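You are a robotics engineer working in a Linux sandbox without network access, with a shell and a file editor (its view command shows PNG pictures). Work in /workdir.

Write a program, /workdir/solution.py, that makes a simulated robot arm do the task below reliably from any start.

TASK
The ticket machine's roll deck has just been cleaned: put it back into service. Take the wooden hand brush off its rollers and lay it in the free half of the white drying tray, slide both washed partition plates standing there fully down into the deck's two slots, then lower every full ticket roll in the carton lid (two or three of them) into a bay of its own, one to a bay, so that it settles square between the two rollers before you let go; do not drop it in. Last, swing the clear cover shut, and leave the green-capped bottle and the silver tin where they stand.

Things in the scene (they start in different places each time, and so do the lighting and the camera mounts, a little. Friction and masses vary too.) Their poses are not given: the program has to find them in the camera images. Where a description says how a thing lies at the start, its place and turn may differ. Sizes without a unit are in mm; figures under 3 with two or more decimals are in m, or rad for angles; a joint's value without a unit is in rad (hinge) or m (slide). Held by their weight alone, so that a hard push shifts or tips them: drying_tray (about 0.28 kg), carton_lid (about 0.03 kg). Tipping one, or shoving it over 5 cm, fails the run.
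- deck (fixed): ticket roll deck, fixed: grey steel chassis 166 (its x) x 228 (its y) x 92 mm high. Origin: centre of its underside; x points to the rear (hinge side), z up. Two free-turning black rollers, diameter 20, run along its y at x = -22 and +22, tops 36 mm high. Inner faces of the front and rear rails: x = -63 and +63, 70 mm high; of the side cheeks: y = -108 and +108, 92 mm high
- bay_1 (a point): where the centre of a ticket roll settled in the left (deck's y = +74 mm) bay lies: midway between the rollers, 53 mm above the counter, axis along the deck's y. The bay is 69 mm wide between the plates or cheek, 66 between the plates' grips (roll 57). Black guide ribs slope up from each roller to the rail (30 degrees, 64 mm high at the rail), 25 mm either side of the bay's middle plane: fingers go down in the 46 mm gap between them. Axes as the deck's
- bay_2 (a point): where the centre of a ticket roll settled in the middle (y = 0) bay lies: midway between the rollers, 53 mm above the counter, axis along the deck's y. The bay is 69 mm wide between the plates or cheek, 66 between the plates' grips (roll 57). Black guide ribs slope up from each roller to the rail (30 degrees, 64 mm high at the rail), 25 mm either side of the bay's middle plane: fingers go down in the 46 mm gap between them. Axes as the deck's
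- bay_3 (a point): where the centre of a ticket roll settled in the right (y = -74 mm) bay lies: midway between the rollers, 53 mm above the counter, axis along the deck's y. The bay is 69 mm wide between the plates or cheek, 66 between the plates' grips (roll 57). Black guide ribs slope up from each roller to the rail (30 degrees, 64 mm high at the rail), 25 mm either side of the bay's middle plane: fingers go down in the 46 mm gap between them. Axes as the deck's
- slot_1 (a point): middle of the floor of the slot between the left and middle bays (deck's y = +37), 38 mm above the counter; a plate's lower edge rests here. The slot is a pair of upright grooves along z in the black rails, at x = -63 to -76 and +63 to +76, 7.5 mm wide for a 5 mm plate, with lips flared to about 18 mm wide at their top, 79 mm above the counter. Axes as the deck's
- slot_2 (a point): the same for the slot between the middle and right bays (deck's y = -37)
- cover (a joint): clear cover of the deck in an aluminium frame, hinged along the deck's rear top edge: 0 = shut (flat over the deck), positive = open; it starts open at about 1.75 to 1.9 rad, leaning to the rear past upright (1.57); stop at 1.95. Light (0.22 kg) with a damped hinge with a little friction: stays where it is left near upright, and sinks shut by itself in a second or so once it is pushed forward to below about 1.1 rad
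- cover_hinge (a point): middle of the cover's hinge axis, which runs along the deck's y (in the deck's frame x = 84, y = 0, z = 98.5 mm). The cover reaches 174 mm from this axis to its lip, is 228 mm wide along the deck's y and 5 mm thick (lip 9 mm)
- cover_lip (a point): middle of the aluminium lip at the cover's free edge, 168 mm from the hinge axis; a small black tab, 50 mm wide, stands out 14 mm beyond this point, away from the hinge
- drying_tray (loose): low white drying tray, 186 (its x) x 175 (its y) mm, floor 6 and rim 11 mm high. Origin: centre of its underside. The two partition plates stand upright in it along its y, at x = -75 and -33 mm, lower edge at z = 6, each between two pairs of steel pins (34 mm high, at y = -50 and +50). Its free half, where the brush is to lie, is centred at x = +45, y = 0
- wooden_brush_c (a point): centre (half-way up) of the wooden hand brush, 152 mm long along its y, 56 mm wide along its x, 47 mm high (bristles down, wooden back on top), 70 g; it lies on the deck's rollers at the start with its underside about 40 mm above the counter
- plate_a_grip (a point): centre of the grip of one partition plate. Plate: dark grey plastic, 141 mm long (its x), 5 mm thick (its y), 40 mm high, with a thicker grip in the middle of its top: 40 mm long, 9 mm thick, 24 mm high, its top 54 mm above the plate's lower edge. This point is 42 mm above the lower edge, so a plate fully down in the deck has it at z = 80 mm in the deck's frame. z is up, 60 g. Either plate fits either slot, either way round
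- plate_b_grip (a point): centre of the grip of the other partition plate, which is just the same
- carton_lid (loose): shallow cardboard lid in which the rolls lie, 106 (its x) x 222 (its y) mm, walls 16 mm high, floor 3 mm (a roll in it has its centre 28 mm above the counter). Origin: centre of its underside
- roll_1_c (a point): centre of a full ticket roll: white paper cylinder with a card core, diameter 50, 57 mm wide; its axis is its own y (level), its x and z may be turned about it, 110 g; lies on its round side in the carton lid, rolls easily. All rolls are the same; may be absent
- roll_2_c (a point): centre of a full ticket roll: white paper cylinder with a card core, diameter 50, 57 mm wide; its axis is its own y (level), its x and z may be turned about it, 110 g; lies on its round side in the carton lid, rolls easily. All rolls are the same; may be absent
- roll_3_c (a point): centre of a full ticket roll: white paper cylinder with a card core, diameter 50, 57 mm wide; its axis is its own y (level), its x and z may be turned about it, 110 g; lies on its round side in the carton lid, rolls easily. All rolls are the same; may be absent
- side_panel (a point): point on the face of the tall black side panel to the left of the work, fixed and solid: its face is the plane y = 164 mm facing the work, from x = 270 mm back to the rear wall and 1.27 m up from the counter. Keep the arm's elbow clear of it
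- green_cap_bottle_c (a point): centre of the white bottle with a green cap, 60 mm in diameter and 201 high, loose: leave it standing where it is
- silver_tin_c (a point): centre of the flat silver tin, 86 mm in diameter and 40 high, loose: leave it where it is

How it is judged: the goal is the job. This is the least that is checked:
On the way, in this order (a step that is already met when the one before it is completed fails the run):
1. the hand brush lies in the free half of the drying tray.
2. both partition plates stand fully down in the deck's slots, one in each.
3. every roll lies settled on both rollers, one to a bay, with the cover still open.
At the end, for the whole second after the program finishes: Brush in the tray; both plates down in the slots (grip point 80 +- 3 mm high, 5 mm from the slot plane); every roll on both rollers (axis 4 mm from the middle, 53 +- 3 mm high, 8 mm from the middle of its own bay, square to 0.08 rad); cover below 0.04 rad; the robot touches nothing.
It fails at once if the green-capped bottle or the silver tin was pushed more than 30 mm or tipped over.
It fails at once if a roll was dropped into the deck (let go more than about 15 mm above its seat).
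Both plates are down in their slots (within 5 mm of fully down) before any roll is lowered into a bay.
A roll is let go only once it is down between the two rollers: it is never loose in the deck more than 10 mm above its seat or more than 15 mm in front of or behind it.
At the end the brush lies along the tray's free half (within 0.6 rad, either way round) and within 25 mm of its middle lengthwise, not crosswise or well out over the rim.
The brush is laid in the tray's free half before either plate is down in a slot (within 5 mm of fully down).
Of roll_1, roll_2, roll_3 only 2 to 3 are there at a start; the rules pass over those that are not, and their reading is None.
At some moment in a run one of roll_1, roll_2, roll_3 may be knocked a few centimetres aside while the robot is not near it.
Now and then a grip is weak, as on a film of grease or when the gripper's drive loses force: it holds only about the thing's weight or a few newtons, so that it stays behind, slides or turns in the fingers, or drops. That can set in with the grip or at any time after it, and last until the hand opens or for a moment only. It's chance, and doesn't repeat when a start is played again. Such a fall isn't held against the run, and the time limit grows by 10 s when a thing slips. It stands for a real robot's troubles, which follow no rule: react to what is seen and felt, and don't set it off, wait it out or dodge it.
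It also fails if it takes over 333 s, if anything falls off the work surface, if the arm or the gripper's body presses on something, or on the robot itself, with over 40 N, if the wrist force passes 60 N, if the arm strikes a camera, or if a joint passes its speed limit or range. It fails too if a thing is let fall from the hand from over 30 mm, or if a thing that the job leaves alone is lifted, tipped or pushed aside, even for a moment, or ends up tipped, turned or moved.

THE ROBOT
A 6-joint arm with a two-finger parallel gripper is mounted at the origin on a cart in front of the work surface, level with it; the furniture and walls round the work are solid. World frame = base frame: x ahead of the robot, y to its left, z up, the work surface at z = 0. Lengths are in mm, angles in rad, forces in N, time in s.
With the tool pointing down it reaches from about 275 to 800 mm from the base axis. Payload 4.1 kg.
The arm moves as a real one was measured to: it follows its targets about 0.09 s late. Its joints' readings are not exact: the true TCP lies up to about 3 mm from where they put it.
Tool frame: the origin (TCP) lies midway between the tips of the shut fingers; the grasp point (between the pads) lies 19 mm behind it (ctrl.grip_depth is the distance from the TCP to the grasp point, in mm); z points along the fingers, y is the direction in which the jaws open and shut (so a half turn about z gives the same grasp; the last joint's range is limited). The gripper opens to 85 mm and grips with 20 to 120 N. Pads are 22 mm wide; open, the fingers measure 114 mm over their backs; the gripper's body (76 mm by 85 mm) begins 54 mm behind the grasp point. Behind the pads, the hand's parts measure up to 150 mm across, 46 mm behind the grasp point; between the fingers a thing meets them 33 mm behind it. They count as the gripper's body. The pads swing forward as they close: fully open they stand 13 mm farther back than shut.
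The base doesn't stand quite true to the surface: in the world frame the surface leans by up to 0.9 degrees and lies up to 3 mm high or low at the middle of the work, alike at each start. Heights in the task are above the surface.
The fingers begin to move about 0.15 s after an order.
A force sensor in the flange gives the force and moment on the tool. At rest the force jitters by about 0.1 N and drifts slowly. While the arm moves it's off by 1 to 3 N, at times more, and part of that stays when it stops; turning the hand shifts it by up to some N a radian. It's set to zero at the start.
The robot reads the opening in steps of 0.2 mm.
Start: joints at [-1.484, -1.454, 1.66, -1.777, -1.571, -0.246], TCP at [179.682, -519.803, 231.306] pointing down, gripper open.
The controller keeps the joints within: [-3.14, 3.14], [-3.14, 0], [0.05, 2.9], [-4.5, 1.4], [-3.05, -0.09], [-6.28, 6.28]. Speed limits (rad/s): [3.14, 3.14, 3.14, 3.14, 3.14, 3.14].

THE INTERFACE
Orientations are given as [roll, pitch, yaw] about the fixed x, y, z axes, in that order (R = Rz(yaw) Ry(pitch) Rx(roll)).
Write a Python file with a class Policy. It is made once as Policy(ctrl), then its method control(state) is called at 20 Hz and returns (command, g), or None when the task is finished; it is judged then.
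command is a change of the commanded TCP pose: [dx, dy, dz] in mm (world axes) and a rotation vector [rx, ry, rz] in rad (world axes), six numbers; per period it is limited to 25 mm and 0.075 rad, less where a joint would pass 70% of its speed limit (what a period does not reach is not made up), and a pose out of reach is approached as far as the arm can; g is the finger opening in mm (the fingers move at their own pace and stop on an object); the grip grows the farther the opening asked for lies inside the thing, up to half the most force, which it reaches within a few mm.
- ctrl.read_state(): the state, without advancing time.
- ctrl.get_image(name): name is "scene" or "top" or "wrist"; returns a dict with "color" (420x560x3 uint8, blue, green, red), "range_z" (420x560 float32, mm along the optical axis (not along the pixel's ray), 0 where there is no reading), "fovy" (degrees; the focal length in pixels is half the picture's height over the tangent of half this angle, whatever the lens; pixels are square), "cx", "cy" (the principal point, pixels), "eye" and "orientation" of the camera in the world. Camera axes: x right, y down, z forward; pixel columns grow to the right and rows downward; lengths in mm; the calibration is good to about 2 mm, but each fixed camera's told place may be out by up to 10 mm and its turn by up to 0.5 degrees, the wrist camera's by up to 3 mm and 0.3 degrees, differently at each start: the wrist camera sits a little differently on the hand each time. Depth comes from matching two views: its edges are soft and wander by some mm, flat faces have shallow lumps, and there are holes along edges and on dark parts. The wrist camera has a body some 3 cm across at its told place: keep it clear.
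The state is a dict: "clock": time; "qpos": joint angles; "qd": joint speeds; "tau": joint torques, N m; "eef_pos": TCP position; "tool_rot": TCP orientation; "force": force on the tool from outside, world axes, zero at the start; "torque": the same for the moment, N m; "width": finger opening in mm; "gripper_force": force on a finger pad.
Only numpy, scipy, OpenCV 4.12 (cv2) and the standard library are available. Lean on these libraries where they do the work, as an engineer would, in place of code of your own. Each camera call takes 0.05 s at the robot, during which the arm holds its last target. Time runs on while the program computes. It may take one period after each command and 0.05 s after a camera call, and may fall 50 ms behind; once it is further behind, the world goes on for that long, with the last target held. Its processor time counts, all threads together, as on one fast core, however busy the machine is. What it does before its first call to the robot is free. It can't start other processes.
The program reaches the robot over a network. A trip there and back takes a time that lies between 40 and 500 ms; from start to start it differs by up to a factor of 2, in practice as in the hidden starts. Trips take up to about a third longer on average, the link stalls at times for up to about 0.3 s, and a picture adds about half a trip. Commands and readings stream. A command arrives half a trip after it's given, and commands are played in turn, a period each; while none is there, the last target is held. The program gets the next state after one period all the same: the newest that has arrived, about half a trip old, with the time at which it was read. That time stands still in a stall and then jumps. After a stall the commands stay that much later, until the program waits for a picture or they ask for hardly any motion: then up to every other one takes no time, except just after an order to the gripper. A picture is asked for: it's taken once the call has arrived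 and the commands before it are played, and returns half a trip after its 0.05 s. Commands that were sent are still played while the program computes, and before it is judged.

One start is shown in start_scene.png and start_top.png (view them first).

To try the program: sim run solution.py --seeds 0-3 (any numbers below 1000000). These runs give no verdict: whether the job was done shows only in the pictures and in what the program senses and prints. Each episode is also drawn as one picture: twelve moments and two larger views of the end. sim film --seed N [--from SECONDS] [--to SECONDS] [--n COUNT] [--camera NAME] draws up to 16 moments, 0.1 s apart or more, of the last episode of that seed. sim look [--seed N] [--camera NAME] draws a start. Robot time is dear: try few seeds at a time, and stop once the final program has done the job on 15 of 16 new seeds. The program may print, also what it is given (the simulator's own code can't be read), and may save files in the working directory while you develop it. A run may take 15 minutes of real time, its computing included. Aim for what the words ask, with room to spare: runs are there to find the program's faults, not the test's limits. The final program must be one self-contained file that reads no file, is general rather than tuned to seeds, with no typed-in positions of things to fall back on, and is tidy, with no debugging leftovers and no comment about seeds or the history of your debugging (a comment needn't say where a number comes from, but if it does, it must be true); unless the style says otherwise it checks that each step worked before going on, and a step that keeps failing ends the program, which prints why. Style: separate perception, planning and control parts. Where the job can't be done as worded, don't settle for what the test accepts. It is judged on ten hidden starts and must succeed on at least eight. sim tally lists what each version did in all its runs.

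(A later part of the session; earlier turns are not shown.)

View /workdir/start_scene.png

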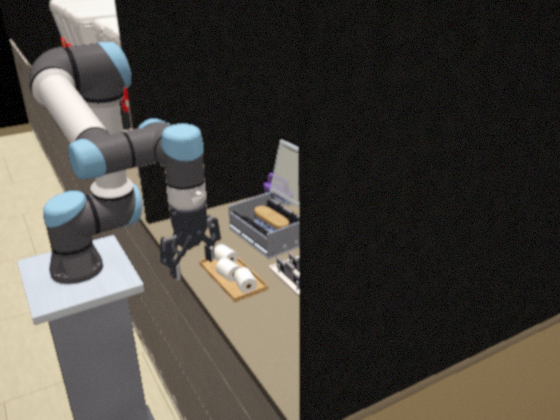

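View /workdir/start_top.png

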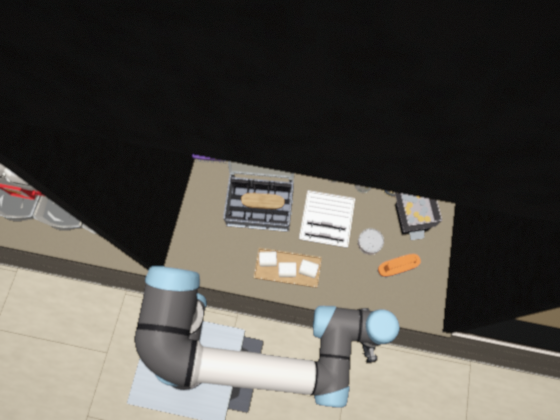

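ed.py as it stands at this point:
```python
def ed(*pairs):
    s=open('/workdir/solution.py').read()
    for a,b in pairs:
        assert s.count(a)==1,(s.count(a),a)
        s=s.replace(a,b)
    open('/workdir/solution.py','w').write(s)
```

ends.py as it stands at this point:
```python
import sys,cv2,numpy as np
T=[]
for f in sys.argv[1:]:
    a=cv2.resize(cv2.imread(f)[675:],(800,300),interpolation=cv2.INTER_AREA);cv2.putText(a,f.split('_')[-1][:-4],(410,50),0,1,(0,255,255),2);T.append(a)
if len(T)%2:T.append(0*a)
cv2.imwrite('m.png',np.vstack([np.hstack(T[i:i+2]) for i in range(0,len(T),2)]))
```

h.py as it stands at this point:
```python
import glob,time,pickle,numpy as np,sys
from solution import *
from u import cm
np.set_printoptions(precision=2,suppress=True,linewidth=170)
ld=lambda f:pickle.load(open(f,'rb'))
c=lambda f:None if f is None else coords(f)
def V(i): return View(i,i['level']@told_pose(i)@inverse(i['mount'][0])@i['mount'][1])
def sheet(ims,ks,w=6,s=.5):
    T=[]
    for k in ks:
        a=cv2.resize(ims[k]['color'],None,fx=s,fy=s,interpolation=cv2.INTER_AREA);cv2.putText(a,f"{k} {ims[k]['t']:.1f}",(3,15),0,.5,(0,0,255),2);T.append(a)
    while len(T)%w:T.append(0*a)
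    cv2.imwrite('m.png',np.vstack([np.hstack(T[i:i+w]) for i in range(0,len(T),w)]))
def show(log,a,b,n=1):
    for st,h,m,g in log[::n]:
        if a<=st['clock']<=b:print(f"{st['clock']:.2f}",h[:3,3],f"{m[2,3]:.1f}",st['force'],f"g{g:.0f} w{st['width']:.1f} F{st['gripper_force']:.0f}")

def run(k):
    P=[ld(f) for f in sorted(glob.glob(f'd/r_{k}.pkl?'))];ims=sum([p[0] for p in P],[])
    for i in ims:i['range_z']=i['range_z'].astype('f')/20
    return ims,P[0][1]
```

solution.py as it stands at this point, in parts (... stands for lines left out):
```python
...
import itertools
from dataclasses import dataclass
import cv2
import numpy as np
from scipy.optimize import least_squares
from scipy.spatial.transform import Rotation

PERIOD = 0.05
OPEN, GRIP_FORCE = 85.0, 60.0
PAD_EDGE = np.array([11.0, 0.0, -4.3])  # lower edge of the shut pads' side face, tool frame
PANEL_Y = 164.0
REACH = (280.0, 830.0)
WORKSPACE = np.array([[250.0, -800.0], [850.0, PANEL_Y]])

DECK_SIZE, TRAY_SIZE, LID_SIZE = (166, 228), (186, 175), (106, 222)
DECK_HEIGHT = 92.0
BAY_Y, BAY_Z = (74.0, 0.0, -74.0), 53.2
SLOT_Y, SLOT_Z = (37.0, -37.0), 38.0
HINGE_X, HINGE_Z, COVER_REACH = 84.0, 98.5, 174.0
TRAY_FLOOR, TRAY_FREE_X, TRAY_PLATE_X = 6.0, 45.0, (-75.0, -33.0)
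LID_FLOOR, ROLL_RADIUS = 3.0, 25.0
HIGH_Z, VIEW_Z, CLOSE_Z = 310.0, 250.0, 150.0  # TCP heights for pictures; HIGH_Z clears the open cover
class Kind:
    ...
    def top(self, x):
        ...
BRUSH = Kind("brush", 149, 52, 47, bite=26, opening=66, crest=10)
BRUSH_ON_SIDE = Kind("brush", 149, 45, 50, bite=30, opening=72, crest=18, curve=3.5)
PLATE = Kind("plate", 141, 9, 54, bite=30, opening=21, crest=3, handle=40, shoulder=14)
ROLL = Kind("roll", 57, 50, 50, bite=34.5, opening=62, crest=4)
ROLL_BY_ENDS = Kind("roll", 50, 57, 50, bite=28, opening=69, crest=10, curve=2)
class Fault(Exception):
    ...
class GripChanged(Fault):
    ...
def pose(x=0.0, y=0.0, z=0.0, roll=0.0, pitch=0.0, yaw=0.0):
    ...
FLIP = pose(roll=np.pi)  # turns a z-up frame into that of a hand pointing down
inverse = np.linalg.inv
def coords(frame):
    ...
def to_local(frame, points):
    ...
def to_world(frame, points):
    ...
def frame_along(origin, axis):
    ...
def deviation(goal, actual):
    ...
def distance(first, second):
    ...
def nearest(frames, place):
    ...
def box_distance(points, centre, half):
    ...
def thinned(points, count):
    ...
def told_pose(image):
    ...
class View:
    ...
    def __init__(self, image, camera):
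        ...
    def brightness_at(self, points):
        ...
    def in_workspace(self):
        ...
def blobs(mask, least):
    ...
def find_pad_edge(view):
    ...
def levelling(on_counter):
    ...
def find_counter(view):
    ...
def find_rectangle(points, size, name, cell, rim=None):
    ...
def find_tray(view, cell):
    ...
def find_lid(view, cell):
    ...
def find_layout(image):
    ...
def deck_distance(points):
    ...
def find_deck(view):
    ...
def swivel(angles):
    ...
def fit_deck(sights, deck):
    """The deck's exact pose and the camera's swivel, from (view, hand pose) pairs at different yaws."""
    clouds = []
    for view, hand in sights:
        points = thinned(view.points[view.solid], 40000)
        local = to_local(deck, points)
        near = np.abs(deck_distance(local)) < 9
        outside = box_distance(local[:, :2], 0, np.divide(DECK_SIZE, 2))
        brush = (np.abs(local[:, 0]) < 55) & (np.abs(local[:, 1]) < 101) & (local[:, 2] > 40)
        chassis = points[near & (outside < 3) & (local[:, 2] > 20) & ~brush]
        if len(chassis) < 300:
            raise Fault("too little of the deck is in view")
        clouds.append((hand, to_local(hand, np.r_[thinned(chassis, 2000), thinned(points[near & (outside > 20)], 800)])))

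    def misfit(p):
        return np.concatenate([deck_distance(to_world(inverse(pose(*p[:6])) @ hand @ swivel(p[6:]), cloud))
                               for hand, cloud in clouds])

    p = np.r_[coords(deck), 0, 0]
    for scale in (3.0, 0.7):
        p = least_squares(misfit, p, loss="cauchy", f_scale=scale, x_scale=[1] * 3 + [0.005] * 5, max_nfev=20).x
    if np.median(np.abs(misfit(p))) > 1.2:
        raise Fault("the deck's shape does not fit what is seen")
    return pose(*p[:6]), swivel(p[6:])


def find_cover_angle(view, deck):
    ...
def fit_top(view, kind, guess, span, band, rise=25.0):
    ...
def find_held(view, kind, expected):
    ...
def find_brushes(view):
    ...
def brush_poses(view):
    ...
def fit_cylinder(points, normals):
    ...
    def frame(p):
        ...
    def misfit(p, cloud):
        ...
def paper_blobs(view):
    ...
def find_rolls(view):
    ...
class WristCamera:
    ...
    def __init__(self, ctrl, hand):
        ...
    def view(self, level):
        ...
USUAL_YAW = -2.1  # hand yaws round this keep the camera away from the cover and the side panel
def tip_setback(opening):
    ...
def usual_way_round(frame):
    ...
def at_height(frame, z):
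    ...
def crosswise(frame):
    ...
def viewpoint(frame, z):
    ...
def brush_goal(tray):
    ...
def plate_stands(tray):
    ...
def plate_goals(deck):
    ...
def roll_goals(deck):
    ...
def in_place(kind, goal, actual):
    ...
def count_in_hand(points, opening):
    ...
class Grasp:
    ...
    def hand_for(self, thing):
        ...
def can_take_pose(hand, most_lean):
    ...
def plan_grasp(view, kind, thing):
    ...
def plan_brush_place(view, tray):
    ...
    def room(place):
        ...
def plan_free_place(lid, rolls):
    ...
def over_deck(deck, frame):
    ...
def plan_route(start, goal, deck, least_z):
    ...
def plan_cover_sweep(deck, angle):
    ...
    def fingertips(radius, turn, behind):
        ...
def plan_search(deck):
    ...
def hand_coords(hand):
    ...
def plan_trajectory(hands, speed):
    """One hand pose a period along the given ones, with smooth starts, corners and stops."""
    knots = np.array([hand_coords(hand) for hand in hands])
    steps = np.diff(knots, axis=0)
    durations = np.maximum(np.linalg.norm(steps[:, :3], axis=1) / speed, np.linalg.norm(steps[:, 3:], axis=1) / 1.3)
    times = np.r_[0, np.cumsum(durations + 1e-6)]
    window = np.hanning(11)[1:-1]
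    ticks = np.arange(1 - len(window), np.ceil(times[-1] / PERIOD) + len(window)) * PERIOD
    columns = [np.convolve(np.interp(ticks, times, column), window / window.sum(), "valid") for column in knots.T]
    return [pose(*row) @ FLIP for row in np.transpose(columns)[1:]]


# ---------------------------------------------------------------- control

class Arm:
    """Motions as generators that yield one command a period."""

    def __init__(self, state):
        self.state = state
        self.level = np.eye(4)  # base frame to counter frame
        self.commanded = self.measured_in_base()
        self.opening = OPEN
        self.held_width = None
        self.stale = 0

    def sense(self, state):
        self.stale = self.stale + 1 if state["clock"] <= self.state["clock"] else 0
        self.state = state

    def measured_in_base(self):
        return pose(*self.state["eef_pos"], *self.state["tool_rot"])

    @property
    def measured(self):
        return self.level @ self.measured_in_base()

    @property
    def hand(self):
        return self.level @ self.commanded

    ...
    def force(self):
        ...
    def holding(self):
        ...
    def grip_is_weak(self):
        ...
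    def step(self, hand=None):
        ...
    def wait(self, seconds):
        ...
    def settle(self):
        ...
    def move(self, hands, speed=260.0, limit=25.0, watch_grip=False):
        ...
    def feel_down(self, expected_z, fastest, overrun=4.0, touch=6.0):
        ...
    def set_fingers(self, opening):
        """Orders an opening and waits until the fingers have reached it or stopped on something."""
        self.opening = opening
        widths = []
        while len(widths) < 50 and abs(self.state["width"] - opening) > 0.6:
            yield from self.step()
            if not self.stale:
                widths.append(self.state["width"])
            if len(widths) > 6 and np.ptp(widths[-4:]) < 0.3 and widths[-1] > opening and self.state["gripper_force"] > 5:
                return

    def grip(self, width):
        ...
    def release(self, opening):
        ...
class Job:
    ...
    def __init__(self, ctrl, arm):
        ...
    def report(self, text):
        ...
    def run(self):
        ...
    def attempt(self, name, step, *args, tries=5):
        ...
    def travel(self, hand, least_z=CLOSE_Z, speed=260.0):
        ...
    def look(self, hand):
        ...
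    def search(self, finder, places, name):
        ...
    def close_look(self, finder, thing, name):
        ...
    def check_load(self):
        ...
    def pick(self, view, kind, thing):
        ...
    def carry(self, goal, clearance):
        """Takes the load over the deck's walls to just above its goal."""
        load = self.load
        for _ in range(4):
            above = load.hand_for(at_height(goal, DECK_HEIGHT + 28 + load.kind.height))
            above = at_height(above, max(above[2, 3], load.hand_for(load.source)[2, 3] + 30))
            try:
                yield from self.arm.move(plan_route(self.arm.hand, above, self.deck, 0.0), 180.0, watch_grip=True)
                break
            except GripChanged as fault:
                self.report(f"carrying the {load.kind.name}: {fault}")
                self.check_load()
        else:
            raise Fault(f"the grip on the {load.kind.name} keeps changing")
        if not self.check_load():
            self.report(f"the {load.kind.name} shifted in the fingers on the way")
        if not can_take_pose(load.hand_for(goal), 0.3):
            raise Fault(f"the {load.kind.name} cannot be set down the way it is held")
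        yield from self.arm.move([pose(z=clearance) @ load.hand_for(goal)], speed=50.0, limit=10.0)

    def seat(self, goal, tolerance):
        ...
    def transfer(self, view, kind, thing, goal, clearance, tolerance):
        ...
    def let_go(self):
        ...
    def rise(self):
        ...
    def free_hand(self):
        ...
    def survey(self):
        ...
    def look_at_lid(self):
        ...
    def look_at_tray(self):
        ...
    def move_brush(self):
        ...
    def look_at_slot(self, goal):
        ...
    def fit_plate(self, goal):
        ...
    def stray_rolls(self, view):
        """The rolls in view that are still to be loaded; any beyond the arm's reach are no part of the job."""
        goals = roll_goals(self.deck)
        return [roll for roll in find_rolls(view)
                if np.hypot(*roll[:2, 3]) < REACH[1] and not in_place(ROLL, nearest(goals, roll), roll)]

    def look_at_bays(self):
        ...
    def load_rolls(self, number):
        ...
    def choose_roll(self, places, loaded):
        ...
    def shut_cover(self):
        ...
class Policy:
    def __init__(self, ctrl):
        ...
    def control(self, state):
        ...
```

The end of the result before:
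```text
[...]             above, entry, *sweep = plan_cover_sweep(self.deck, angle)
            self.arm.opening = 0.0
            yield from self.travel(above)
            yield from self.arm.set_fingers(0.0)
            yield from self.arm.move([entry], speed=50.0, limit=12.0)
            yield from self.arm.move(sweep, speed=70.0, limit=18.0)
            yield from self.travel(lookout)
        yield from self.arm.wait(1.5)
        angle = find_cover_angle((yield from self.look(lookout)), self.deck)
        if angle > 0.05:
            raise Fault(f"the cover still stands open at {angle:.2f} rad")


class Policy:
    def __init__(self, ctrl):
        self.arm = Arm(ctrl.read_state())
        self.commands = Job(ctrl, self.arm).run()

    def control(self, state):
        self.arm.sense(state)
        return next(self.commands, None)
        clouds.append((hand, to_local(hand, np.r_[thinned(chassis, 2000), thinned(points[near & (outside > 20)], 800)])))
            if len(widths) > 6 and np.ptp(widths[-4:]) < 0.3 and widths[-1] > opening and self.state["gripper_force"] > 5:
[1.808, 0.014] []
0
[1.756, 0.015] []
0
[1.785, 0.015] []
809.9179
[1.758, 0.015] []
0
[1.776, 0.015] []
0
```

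```bash
cd /workdir; python3 - <<'E'
from ed import ed
ed(
("still to be loaded; any beyond the arm's reach are no part of the job.","still to be loaded."),
("np.hypot(*roll[:2, 3]) < REACH[1]","np.hypot(*roll[:2, 3]) < ROLL_RANGE"),
("REACH = (280.0, 830.0)\n","REACH = (280.0, 830.0)\nROLL_RANGE = 770.0  # rolls farther than this from the base are spare stock and are left alone\n"),
("""        clouds.append((hand, to_local(hand, np.r_[thinned(chassis, 2000), thinned(points[near & (outside > 20)], 800)])))
""","""        counter = points[near & (outside > 20)]
        clouds.append((hand, to_local(hand, np.r_[thinned(chassis, 2000), thinned(counter, 800)])))
"""),
("""            if len(widths) > 6 and np.ptp(widths[-4:]) < 0.3 and widths[-1] > opening and self.state["gripper_force"] > 5:
""","""            stopped = len(widths) > 6 and np.ptp(widths[-4:]) < 0.3
            if stopped and widths[-1] > opening and self.state["gripper_force"] > 5:
"""),
("""speed=50.0, limit=10.0)
""","""speed=50.0, limit=10.0)
        self.check_load()
"""),
("        self.stale = 0\n","        self.stale = 0  # periods since the last new reading\n"),
("""    def hand(self):
""",'''    def hand(self):
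        """The commanded pose."""
'''),
)
E
sim run solution.py --seeds 100-107 > o1.txt; grep -v -e ': done' -e printed -e drawn o1.txt; sim tally | tail -2; python3 ends.py $(grep -o '/workdir/pics/.*png' o1.txt)
```

View /workdir/m.png

```text
seed 100: ran (142.59 s, 0.96 s of it while the program computed)
  peaks (forces smoothed over 0.04 s; joint_speed as a share of its limit): {'wrist_N': 14.78, 'joint_speed': 0.52}
     13.2 s: 0 rolls are in view
    141.0 s: the job is done
seed 101: ran (146.66 s, 0.78 s of it while the program computed)
  peaks (forces smoothed over 0.04 s; joint_speed as a share of its limit): {'wrist_N': 18.56, 'joint_speed': 0.54}
     11.4 s: 2 rolls are in view
     60.8 s: fitting plate 2: the grip on the plate is weak
    145.1 s: the job is done
seed 102: ran (168.42 s, 0.9 s of it while the program computed)
  peaks (forces smoothed over 0.04 s; joint_speed as a share of its limit): {'wrist_N': 15.86, 'joint_speed': 0.54}
     13.1 s: 3 rolls are in view
    166.7 s: the job is done
seed 103: ran (186.72 s, 1.51 s of it while the program computed)
  peaks (forces smoothed over 0.04 s; joint_speed as a share of its limit): {'wrist_N': 16.06, 'joint_speed': 0.57}
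     11.7 s: 3 rolls are in view
     40.3 s: fitting plate 1: the plate slid in the fingers as it was lifted
     98.2 s: carrying the roll: the grip is unsteady
    124.6 s: loading roll 2: the roll is no longer where it was seen
    139.7 s: loading roll 2: the roll is no longer where it was seen
    154.7 s: loading roll 2: the roll is no longer where it was seen
    169.9 s: loading roll 2: the roll is no longer where it was seen
    185.2 s: loading roll 2: the roll is no longer where it was seen
    185.2 s: stopped: loading roll 2 keeps failing: the roll is no longer where it was seen
seed 104: ran (155.79 s, 0.89 s of it while the program computed)
  peaks (forces smoothed over 0.04 s; joint_speed as a share of its limit): {'wrist_N': 19.83, 'joint_speed': 0.56}
     11.4 s: 3 rolls are in view
    132.3 s: the roll shifted in the fingers on the way
    154.2 s: the job is done
seed 105: stopped at 26.10 s: the force at the wrist passed 60 N (26.1 s, 0.78 s of it while the program computed)
  peaks (forces smoothed over 0.04 s; joint_speed as a share of its limit): {'wrist_N': 63.14, 'joint_speed': 0.41}
     12.3 s: 2 rolls are in view
seed 106: ran (175.62 s, 0.97 s of it while the program computed)
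  peaks (forces smoothed over 0.04 s; joint_speed as a share of its limit): {'wrist_N': 19.46, 'joint_speed': 0.55}
     12.3 s: 3 rolls are in view
     22.7 s: laying the brush in the tray: the brush slid in the fingers as it was lifted
     37.2 s: the brush shifted in the fingers on the way
    174.0 s: the job is done
seed 107: ran (198.27 s, 1.01 s of it while the program computed)
  peaks (forces smoothed over 0.04 s; joint_speed as a share of its limit): {'wrist_N': 15.62, 'joint_speed': 0.48}
     12.8 s: 3 rolls are in view
    117.7 s: loading roll 2: the roll is no longer where it was seen
    196.7 s: the job is done
8 run
version 10, dev.py: 4 runs, on seeds 10-13; peak wrist force 21 N, highest fall 2 mm, largest shift of a thing to be left alone 41 mm
version 11, solution.py as it stands: 8 runs, on seeds 100-107; peak wrist force 63 N, highest fall 4 mm, largest shift of a thing to be left alone 18 mm
```

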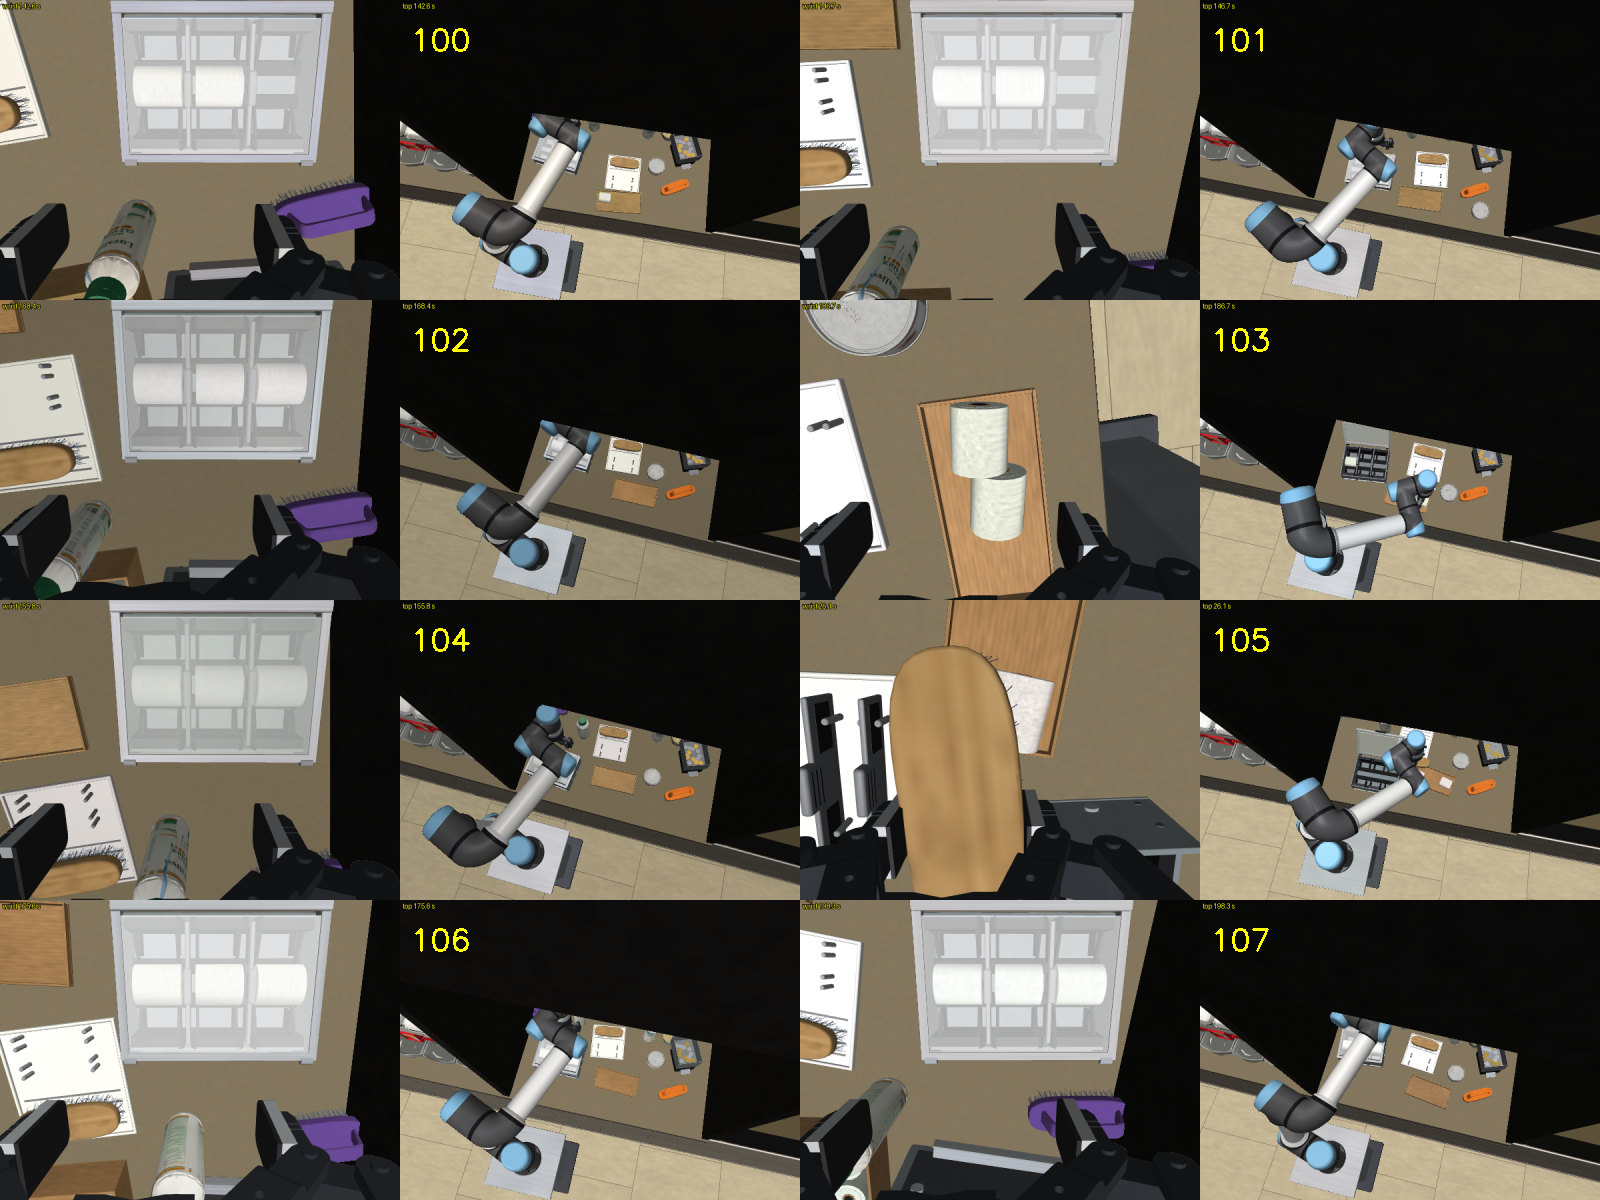

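```bash
cd /workdir; sim film --seed 105 --from 25.0 --to 26.1 --n 6 --camera scene | cut -d' ' -f2 | xargs -I{} cp {} m2.png
cat > short.txt <<'E'
def _run(s):
    yield from s.survey()
    for r in find_rolls((yield from s.look(viewpoint(crosswise(s.lid), 230)))): pass
    for y in(-70,0,70): yield from s.look(viewpoint(crosswise(s.lid@pose(y=y)), 153))
    print(coords(s.deck), coords(inverse(s.deck)@s.tray), coords(inverse(s.deck)@s.brush_place))
Job.run = _run
E
cat solution.py rec.txt short.txt > dev.py; sim run dev.py --seeds 100,103,105 | grep -v -e drawn -e peaks
```

View /workdir/m2.png

```text
seed 100: ran (22.67 s, 0.72 s of it while the program computed)
  printed:
     13.3 s: 0 rolls are in view
    [ 5.47593012e+02 -2.71843326e+01 -8.42699894e-07 -1.75371670e-09
      1.40022727e-09 -1.30291692e-01] [-1.78824903e+00 -3.44971972e+02  2.35212827e-07  1.50775052e-09
     -1.66218128e-09  1.60291692e-01] [ 4.26348855e+01 -3.37789695e+02  5.30000003e+01  1.66218128e-09
      1.50775081e-09 -1.41050463e+00]
    d/r_1705.29.pkl
seed 103: ran (20.69 s, 0.75 s of it while the program computed)
  printed:
     11.8 s: 3 rolls are in view
    [ 4.95326420e+02 -6.51037813e+01 -1.04022878e-04  8.02100552e-08
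      1.94595170e-07  1.13609791e-01] [ 5.26570162e+01 -3.11876269e+02  1.39285292e-04 -5.15345460e-08
     -2.04071369e-07 -1.43609791e-01] [ 9.71937680e+01 -3.18316515e+02  5.30001485e+01  2.04071370e-07
     -5.15345457e-08 -1.71440612e+00]
    d/r_1708.79.pkl
seed 105: ran (22.02 s, 0.67 s of it while the program computed)
  printed:
     12.3 s: 2 rolls are in view
    [ 4.22506070e+02 -1.08175447e+02 -1.27983820e-03  2.03895018e-06
      2.48856948e-06  1.34282279e-02] [ 2.38393291e+02 -1.58039905e+02  2.19533196e-03 -1.85088886e-06
     -2.63144568e-06 -7.34282279e-02] [ 2.83271900e+02 -1.61341098e+02  5.30023137e+01  2.63144568e-06
     -1.85088886e-06 -1.64422455e+00]
    d/r_1708.13.pkl
3 run
```

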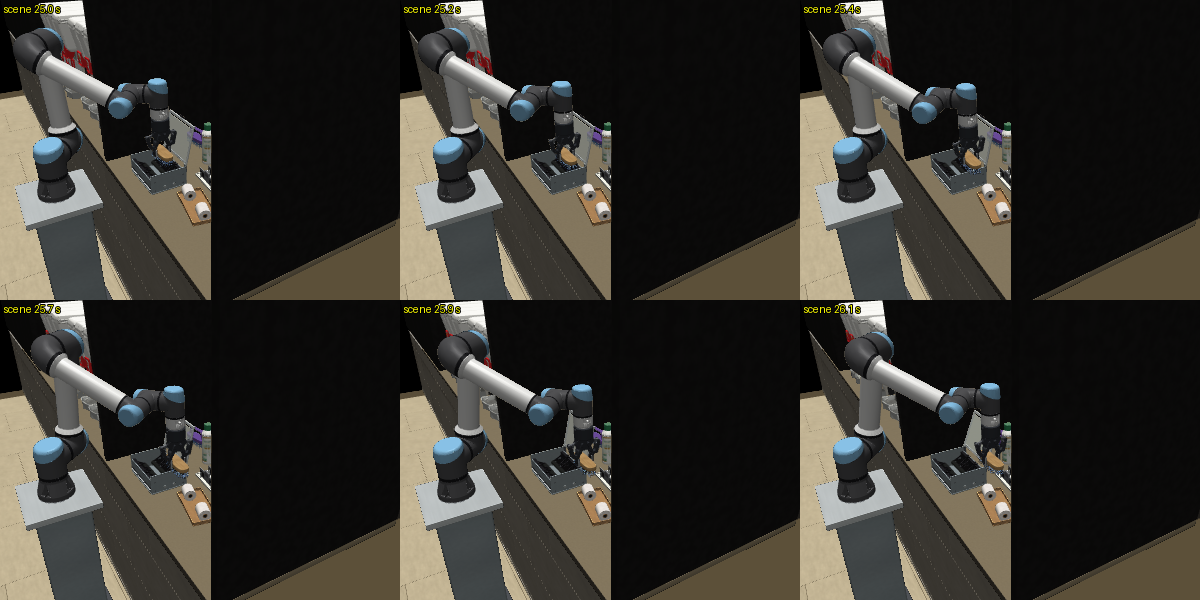

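```bash
cd /workdir; python3 -c "
from h import *
T=[]
for k in ['1705.29','1708.79']:
  ims,log=run(k)
  for j in (6,10):
    v=V(ims[j]);B=paper_blobs(v);m=np.zeros((420,560,3),'u1')
    for n,b in enumerate(B):
      m[b]=[(255,80,80),(80,255,80),(80,80,255),(255,255,80)][n%4];ax,on=fit_cylinder(v.points[b].astype(float),v.normals[b]);print(k,j,b.sum(),on.mean().round(2),c(ax),np.percentile(v.saturation[b],[5,50,95]))
    print(len(find_rolls(v)))
    T.append(np.hstack([ims[j]['color'],m,cm(v.normals[...,2],0,1)]))
cv2.imwrite('m.png',np.vstack(T))
"
```

View /workdir/m.png

```text
1705.29 6 730 0.81 [ 637.68 -699.8    55.11    0.     -0.04   -1.9 ] [0.04 0.05 0.06]
1705.29 6 1050 0.96 [ 599.45 -689.11    4.81    0.     -0.      1.91] [0.04 0.05 0.05]
1705.29 6 1483 0.58 [ 631.53 -638.18   50.89    0.     -0.03   -1.93] [0.03 0.03 0.05]
1705.29 6 5415 0.29 [ 555.83 -546.32   13.93    0.      0.01    1.45] [0.01 0.02 0.02]
0
1705.29 10 5262 0.79 [ 534.73 -539.63   13.53    0.      0.      1.75] [0.   0.02 0.02]
1705.29 10 5191 0.98 [ 327.39 -443.62   28.2     0.      0.     -1.49] [0.   0.01 0.06]
1705.29 10 1093 1.0 [ 329.16 -385.48   28.34    0.      0.04   -1.57] [0.   0.03 0.07]
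1
1708.79 6 3766 1.0 [ 371.72 -371.94   28.26   -0.     -0.01   -1.74] [0.02 0.03 0.04]
1708.79 6 3240 1.0 [ 352.15 -309.72   28.32    0.      0.     -1.69] [0.02 0.03 0.04]
1708.79 6 2809 1.0 [ 371.7  -238.32   28.01    0.      0.     -1.77] [0.02 0.03 0.04]
3
1708.79 10 8421 1.0 [ 368.61 -389.77   28.71    0.     -0.     -1.74] [0.02 0.03 0.04]
1708.79 10 6760 1.0 [ 351.81 -311.97   28.61    0.      0.01    1.45] [0.02 0.03 0.04]
1708.79 10 5449 1.0 [ 372.01 -236.18   28.42    0.     -0.      1.36] [0.02 0.03 0.04]
3
```

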